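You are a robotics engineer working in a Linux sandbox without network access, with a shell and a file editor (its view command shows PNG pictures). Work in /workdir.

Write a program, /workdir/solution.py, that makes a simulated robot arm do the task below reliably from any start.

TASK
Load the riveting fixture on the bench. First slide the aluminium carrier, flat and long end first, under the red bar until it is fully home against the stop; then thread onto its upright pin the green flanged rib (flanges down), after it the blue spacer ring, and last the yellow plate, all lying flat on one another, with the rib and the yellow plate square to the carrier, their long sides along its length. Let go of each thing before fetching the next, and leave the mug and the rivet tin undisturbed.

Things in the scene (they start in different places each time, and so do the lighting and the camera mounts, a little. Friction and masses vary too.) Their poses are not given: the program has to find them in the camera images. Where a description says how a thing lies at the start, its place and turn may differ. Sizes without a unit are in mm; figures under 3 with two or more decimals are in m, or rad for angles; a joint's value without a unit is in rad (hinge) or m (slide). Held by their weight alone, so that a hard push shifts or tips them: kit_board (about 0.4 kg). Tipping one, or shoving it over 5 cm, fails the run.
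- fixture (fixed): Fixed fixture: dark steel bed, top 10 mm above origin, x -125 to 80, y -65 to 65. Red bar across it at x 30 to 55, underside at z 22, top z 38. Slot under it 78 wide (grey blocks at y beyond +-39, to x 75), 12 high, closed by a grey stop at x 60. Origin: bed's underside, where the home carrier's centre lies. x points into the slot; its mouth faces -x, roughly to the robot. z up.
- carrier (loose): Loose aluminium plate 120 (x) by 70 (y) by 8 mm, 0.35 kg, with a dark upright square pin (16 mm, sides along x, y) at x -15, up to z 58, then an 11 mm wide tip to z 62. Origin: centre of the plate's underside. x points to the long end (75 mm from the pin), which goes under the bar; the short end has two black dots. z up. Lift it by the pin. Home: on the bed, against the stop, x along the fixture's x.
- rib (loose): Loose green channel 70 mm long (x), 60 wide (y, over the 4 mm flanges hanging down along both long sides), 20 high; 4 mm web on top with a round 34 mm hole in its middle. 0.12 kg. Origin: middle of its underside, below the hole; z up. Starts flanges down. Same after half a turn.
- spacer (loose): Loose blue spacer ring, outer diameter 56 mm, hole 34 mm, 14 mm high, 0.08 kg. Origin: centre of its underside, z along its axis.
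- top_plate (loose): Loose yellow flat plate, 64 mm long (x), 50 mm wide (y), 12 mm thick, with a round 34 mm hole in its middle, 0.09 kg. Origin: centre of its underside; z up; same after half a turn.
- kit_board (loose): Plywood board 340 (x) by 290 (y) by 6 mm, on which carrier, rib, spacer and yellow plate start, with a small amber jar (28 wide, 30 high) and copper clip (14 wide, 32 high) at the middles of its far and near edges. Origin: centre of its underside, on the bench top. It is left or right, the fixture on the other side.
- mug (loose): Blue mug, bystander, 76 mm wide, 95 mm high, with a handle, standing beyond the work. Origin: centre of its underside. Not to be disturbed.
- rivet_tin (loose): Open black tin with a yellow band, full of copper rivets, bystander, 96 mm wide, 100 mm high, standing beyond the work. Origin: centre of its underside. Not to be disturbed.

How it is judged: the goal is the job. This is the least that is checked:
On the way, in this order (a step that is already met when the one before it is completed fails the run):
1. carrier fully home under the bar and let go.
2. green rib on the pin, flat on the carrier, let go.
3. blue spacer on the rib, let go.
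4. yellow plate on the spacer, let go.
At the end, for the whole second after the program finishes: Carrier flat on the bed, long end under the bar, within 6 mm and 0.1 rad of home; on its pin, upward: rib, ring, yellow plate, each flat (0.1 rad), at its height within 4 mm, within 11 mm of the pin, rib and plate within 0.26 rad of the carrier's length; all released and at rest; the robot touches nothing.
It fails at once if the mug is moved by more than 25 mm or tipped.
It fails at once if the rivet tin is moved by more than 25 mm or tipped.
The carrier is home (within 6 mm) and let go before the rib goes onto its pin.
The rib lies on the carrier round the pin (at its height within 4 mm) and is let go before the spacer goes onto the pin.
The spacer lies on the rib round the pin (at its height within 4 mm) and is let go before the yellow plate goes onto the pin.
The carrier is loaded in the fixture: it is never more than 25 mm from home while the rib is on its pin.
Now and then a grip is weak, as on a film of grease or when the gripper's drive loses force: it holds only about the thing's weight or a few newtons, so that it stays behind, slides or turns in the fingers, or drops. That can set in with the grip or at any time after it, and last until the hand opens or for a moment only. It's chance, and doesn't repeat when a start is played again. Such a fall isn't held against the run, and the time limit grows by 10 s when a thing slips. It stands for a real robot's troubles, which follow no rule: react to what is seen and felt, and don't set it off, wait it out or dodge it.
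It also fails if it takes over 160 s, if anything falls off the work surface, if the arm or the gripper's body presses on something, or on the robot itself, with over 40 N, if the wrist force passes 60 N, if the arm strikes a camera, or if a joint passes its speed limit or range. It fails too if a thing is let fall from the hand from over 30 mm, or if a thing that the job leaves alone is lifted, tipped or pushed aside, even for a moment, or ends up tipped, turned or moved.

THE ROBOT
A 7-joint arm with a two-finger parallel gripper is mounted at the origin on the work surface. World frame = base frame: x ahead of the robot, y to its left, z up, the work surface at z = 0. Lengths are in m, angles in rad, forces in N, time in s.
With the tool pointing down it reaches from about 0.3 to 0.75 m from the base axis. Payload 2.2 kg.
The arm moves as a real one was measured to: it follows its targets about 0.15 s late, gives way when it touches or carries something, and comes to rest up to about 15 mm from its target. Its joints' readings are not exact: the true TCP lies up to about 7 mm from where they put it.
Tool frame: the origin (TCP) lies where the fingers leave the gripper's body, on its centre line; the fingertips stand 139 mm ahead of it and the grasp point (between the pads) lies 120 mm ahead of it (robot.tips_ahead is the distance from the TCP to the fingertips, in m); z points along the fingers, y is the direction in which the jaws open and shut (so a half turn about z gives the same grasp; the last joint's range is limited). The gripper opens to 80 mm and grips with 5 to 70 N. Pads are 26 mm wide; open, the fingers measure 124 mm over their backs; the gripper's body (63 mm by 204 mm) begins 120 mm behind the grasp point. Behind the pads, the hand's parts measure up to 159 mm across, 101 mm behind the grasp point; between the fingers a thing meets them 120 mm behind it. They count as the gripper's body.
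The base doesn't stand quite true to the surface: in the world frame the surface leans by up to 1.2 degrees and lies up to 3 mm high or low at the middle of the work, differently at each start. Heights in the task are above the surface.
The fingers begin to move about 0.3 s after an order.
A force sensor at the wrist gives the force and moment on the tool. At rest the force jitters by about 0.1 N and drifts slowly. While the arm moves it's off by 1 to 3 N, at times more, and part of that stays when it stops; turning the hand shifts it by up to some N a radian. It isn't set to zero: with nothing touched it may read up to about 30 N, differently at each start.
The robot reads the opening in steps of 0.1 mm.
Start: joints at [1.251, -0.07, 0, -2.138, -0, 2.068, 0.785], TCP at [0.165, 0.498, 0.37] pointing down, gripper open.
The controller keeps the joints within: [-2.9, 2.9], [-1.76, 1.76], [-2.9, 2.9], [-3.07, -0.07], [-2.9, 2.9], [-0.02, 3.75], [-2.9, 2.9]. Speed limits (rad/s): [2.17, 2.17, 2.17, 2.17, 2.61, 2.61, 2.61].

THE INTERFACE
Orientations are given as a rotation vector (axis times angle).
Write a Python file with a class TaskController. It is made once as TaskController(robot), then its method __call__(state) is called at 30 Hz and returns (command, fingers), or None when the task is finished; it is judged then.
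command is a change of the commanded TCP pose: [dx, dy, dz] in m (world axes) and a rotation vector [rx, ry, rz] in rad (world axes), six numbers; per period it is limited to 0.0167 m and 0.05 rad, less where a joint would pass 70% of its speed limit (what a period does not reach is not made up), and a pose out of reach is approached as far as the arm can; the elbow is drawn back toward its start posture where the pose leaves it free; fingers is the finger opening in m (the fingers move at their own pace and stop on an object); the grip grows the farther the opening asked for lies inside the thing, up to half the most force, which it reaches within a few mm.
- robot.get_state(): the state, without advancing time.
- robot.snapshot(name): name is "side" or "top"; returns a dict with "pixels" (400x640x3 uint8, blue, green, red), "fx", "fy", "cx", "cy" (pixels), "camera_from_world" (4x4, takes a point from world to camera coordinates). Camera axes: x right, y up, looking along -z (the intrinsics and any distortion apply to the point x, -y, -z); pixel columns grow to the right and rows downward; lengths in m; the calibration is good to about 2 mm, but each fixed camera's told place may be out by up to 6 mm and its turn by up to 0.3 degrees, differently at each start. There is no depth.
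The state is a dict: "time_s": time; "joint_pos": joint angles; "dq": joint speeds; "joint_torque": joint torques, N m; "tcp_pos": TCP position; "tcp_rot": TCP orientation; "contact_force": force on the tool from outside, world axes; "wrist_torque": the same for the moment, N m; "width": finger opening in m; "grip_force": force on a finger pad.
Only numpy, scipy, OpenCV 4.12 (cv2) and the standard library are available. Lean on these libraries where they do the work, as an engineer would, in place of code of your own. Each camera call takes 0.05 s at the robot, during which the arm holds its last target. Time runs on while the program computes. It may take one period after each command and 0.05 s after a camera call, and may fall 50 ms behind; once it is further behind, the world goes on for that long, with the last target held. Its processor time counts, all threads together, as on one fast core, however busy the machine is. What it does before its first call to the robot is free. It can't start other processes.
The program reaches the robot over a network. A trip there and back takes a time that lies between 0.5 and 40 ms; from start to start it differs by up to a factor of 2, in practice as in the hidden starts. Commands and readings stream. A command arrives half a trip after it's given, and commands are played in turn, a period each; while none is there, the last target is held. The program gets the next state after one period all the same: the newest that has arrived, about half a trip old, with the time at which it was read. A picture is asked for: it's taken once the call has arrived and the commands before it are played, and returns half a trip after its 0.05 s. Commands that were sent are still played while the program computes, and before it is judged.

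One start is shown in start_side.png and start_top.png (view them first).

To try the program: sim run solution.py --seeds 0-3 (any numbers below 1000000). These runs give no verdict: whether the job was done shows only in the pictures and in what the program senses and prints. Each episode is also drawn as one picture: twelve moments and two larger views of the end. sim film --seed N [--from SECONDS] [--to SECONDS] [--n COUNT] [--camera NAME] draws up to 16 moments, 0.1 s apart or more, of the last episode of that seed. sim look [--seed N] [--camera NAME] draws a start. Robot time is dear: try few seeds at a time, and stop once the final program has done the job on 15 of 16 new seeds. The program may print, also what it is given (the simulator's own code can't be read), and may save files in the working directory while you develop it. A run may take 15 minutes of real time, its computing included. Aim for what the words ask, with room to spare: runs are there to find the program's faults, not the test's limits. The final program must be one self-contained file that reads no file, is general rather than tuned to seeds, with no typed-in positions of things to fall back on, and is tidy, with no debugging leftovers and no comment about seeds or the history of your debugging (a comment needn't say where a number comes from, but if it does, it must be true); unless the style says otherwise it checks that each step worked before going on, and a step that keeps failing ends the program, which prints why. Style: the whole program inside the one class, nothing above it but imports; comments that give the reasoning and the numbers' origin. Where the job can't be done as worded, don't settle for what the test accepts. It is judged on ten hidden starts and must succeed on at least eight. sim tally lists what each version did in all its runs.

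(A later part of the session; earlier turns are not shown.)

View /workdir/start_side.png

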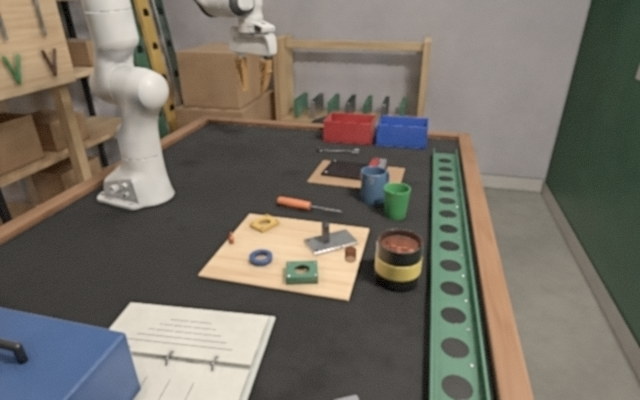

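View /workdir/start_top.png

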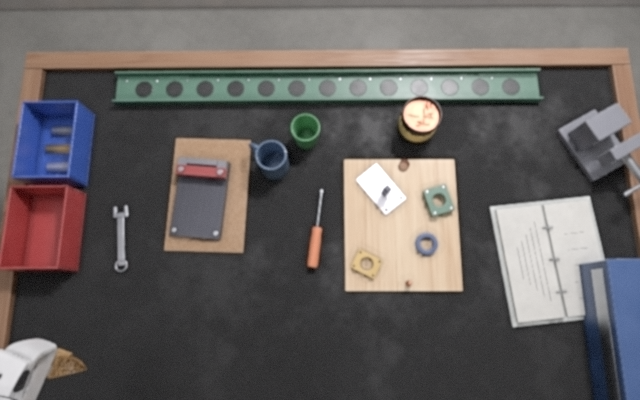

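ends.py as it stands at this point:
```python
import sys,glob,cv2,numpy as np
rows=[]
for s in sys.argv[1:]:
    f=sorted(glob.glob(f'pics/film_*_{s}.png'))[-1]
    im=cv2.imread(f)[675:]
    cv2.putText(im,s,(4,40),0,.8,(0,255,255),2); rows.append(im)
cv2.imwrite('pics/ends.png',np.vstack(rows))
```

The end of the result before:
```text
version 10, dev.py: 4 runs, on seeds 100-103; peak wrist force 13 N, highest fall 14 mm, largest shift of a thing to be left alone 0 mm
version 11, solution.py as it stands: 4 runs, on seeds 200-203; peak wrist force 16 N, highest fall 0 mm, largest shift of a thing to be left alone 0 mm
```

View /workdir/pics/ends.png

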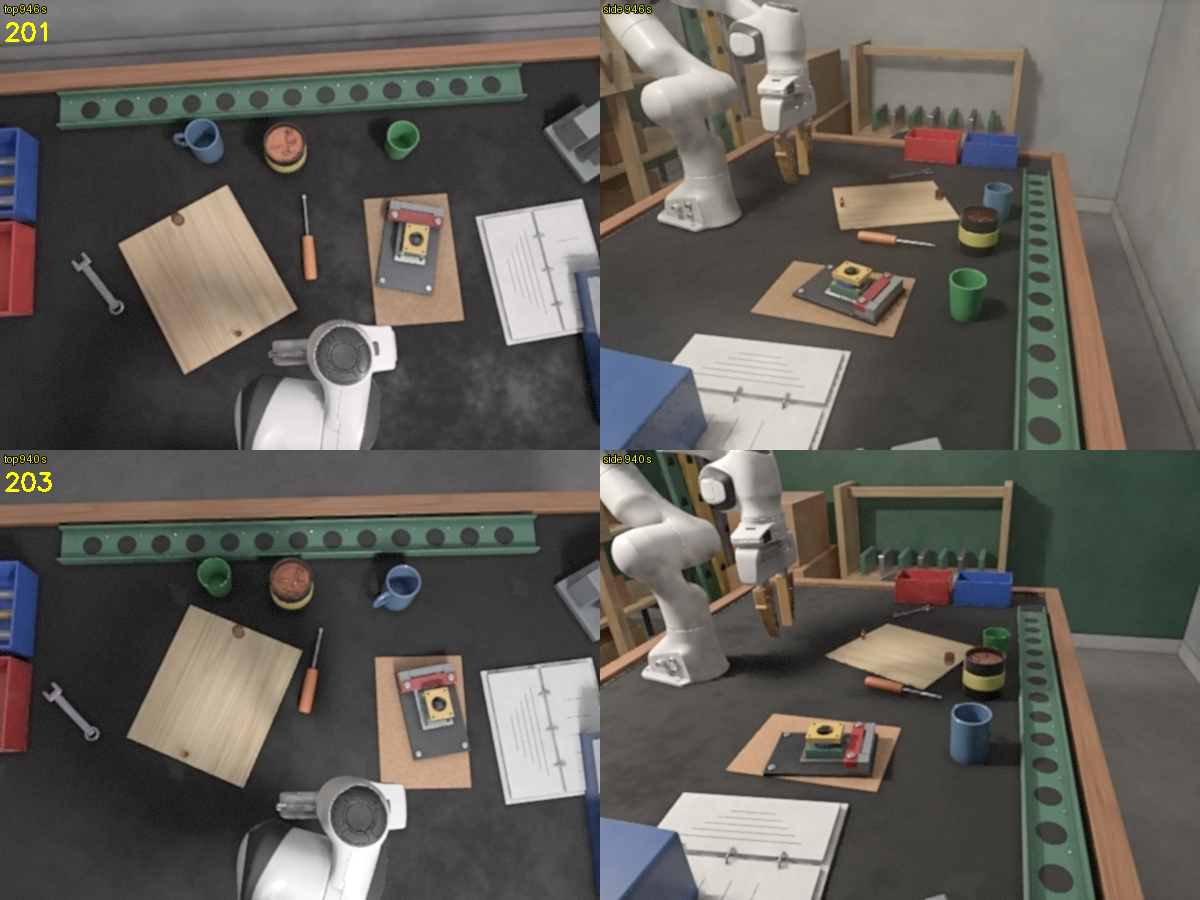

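```bash
cd /workdir && sim film --seed 200 --from 29 --to 42 --n 16; sim film --seed 202 --from 47 --to 56 --n 12
```

```text
picture: /workdir/pics/part_1_200.png
picture: /workdir/pics/part_2_202.png
```

View /workdir/pics/part_1_200.png

View /workdir/pics/part_2_202.png

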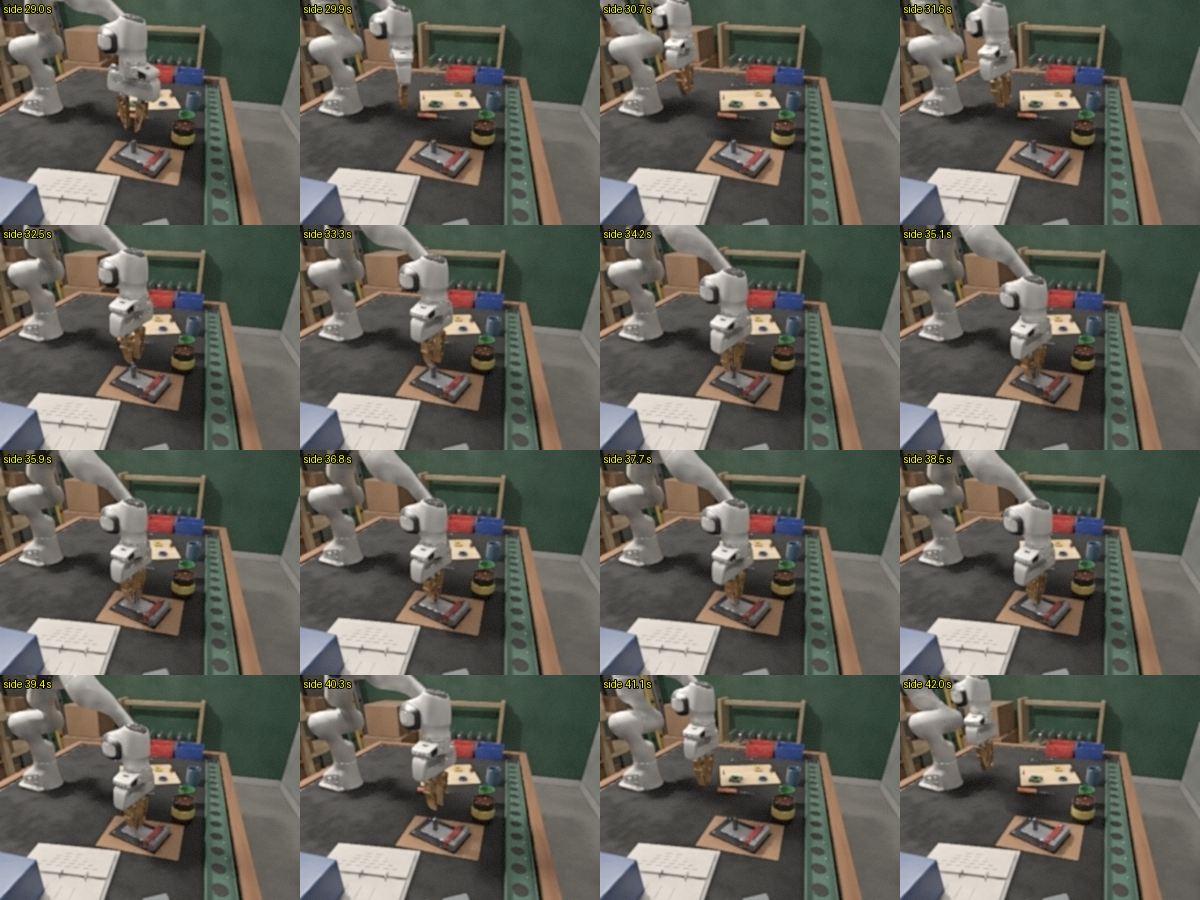

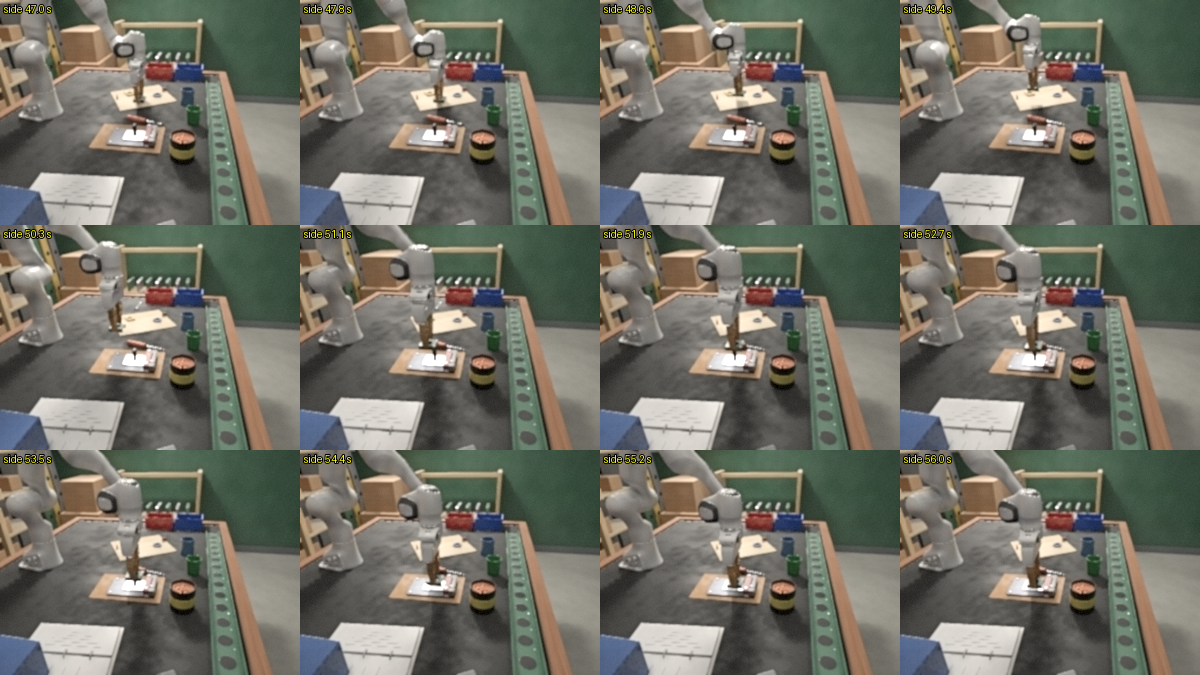

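```bash
cd /workdir && sim run solution.py --seeds 204-207; python3 ends.py 204 205 206 207; sim tally | tail -1
```

View /workdir/pics/ends.png

```text
seed 204: ran (105.47 s, 1.79 s of it while the program computed)
  peaks (forces smoothed over 0.04 s; joint_speed as a share of its limit): {'wrist_N': 12.94, 'joint_speed': 0.64}
  printed:
    96.5 s, threading the plate: it has shifted in the fingers, so its height must be checked
    The fixture is loaded.
seed 205: ran (102.37 s, 1.71 s of it while the program computed)
  peaks (forces smoothed over 0.04 s; joint_speed as a share of its limit): {'wrist_N': 13.03, 'joint_speed': 0.64}
  printed:
    81.1 s, threading the plate: the grip is only 6 N
    The fixture is loaded.
seed 206: ran (93.92 s, 1.4 s of it while the program computed)
  peaks (forces smoothed over 0.04 s; joint_speed as a share of its limit): {'wrist_N': 12.84, 'joint_speed': 0.56}
  printed:
    The fixture is loaded.
seed 207: ran (88.46 s, 1.43 s of it while the program computed)
  peaks (forces smoothed over 0.04 s; joint_speed as a share of its limit): {'wrist_N': 13.04, 'joint_speed': 0.6}
  printed:
    The fixture is loaded.
seed 204 drawn, picture: /workdir/pics/film_92_204.png
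seed 205 drawn, picture: /workdir/pics/film_92_205.png
seed 206 drawn, picture: /workdir/pics/film_92_206.png
seed 207 drawn, picture: /workdir/pics/film_92_207.png
4 run
version 11, solution.py as it stands: 8 runs, on seeds 200-207; peak wrist force 16 N, highest fall 0 mm, largest shift of a thing to be left alone 0 mm
```

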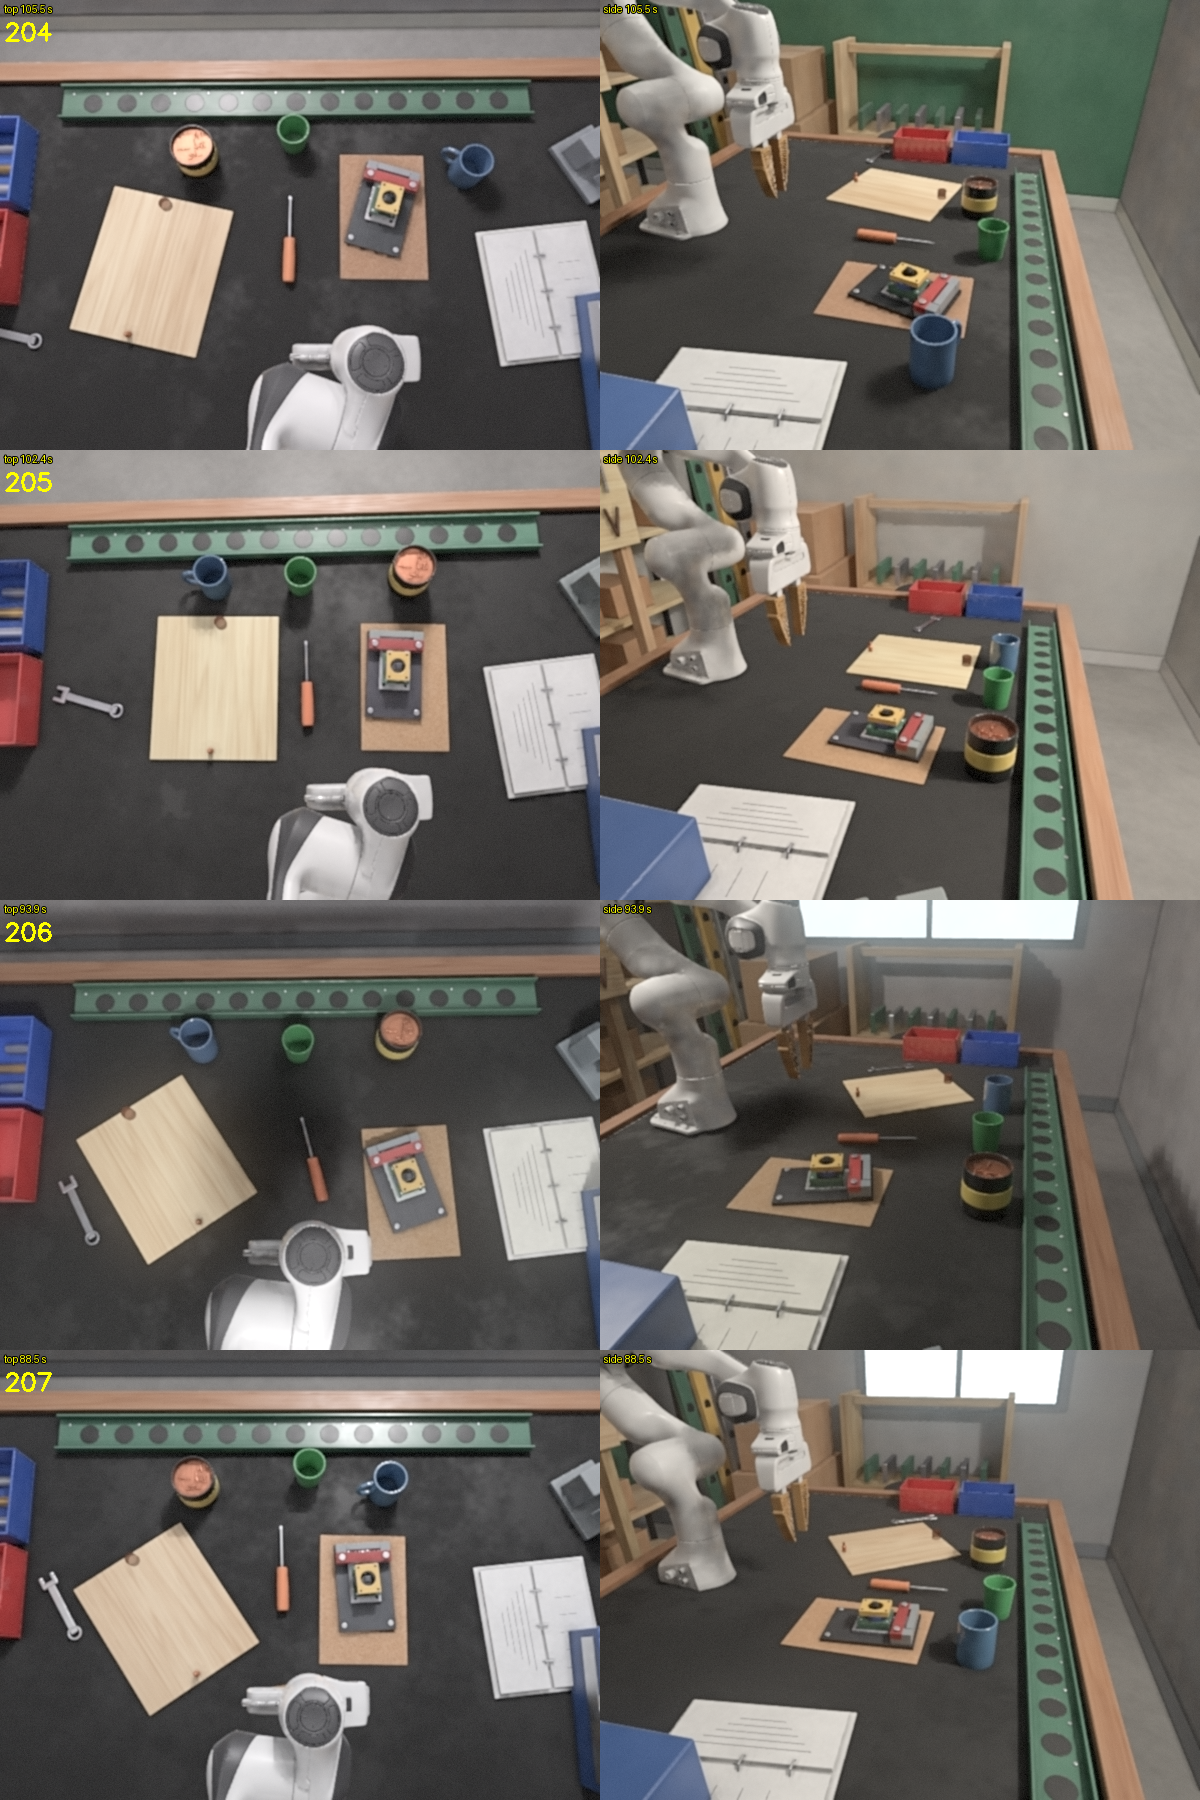

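```bash
cd /workdir && sim run solution.py --seeds 208-211; python3 ends.py 208 209 210 211; sim tally | tail -1
```

View /workdir/pics/ends.png

```text
seed 208: ran (116.12 s, 1.6 s of it while the program computed)
  peaks (forces smoothed over 0.04 s; joint_speed as a share of its limit): {'wrist_N': 12.65, 'joint_speed': 0.62}
  printed:
    21.9 s, loading the carrier: it has slipped from the fingers
    33.8 s, loading the carrier: it has slipped from the fingers
    The fixture is loaded.
seed 209: ran (113.82 s, 1.57 s of it while the program computed)
  peaks (forces smoothed over 0.04 s; joint_speed as a share of its limit): {'wrist_N': 11.88, 'joint_speed': 0.63}
  printed:
    67.9 s, threading the spacer: the grip is only 10 N
    92.9 s, threading the plate: the grip is only 2 N
    The fixture is loaded.
seed 210: ran (95.76 s, 1.44 s of it while the program computed)
  peaks (forces smoothed over 0.04 s; joint_speed as a share of its limit): {'wrist_N': 13.27, 'joint_speed': 0.63}
  printed:
    The fixture is loaded.
seed 211: ran (91.92 s, 1.45 s of it while the program computed)
  peaks (forces smoothed over 0.04 s; joint_speed as a share of its limit): {'wrist_N': 12.66, 'joint_speed': 0.6}
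  printed:
    The fixture is loaded.
seed 208 drawn, picture: /workdir/pics/film_96_208.png
seed 209 drawn, picture: /workdir/pics/film_96_209.png
seed 210 drawn, picture: /workdir/pics/film_96_210.png
seed 211 drawn, picture: /workdir/pics/film_96_211.png
4 run
version 11, solution.py as it stands: 12 runs, on seeds 200-211; peak wrist force 16 N, highest fall 0 mm, largest shift of a thing to be left alone 0 mm
```

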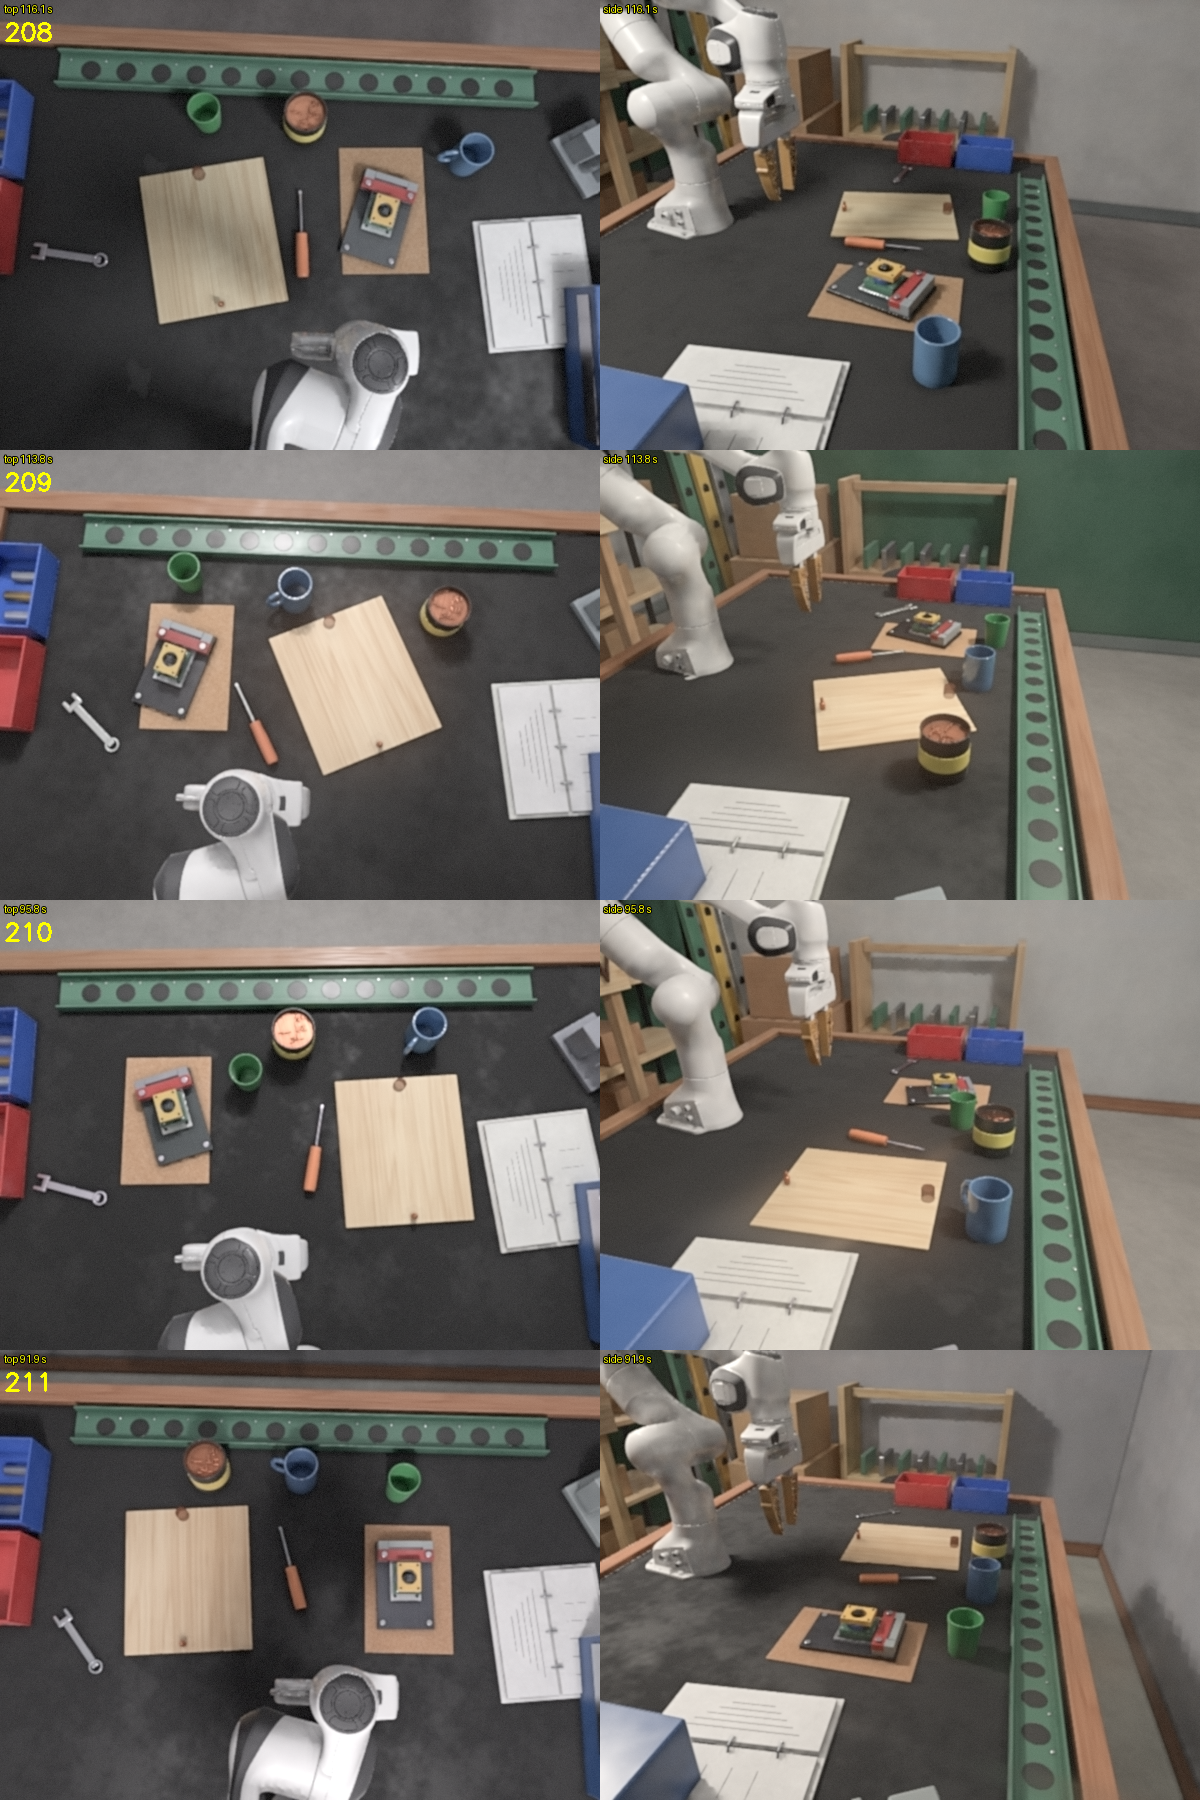

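```bash
cd /workdir && sim run solution.py --seeds 212-215; python3 ends.py 212 213 214 215; sim tally | tail -1
```

View /workdir/pics/ends.png

```text
seed 212: ran (90.21 s, 1.48 s of it while the program computed)
  peaks (forces smoothed over 0.04 s; joint_speed as a share of its limit): {'wrist_N': 12.93, 'joint_speed': 0.6}
  printed:
    The fixture is loaded.
seed 213: ran (92.13 s, 1.53 s of it while the program computed)
  peaks (forces smoothed over 0.04 s; joint_speed as a share of its limit): {'wrist_N': 12.55, 'joint_speed': 0.63}
  printed:
    The fixture is loaded.
seed 214: ran (90.85 s, 1.45 s of it while the program computed)
  peaks (forces smoothed over 0.04 s; joint_speed as a share of its limit): {'wrist_N': 13.07, 'joint_speed': 0.59}
  printed:
    The fixture is loaded.
seed 215: ran (88.36 s, 1.3 s of it while the program computed)
  peaks (forces smoothed over 0.04 s; joint_speed as a share of its limit): {'wrist_N': 13.59, 'joint_speed': 0.59}
  printed:
    The fixture is loaded.
seed 212 drawn, picture: /workdir/pics/film_100_212.png
seed 213 drawn, picture: /workdir/pics/film_100_213.png
seed 214 drawn, picture: /workdir/pics/film_100_214.png
seed 215 drawn, picture: /workdir/pics/film_100_215.png
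4 run
version 11, solution.py as it stands: 16 runs, on seeds 200-215; peak wrist force 16 N, highest fall 0 mm, largest shift of a thing to be left alone 0 mm
```

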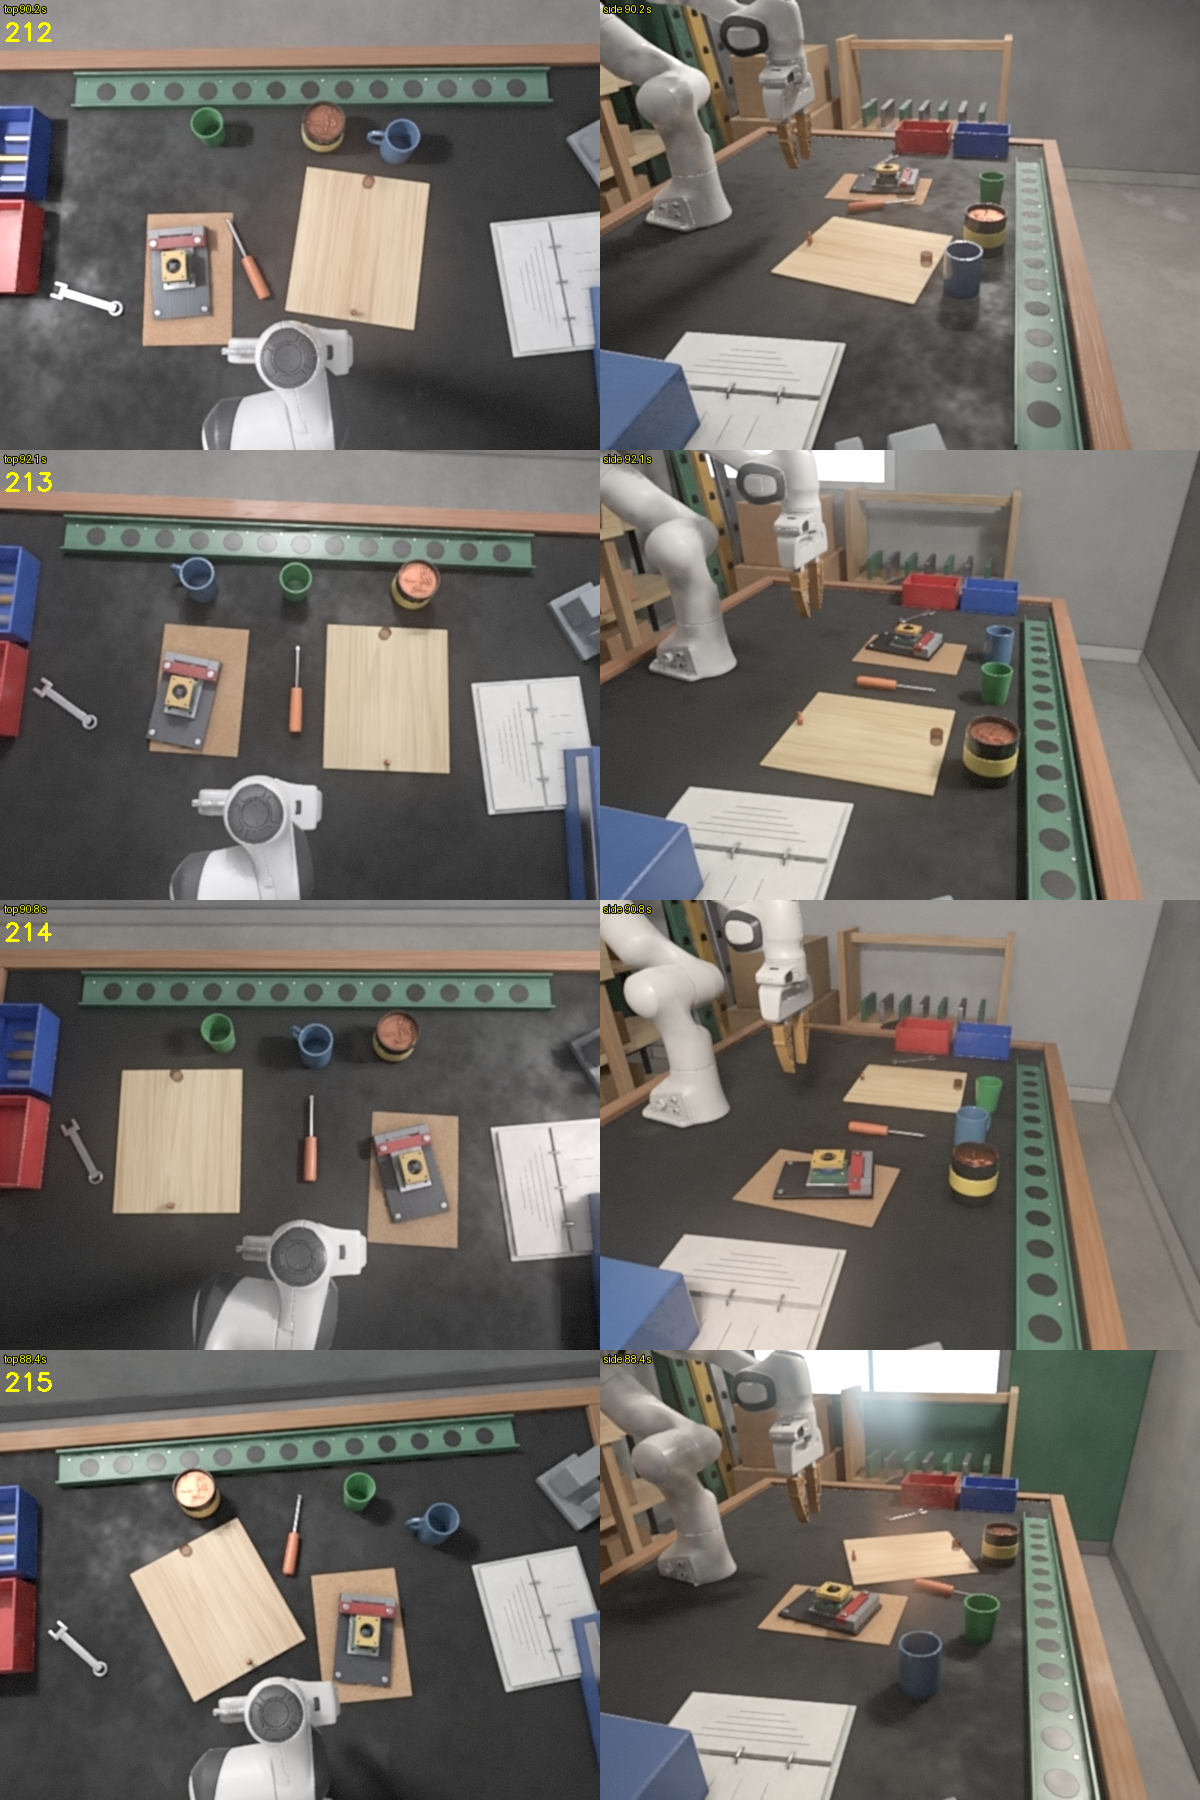

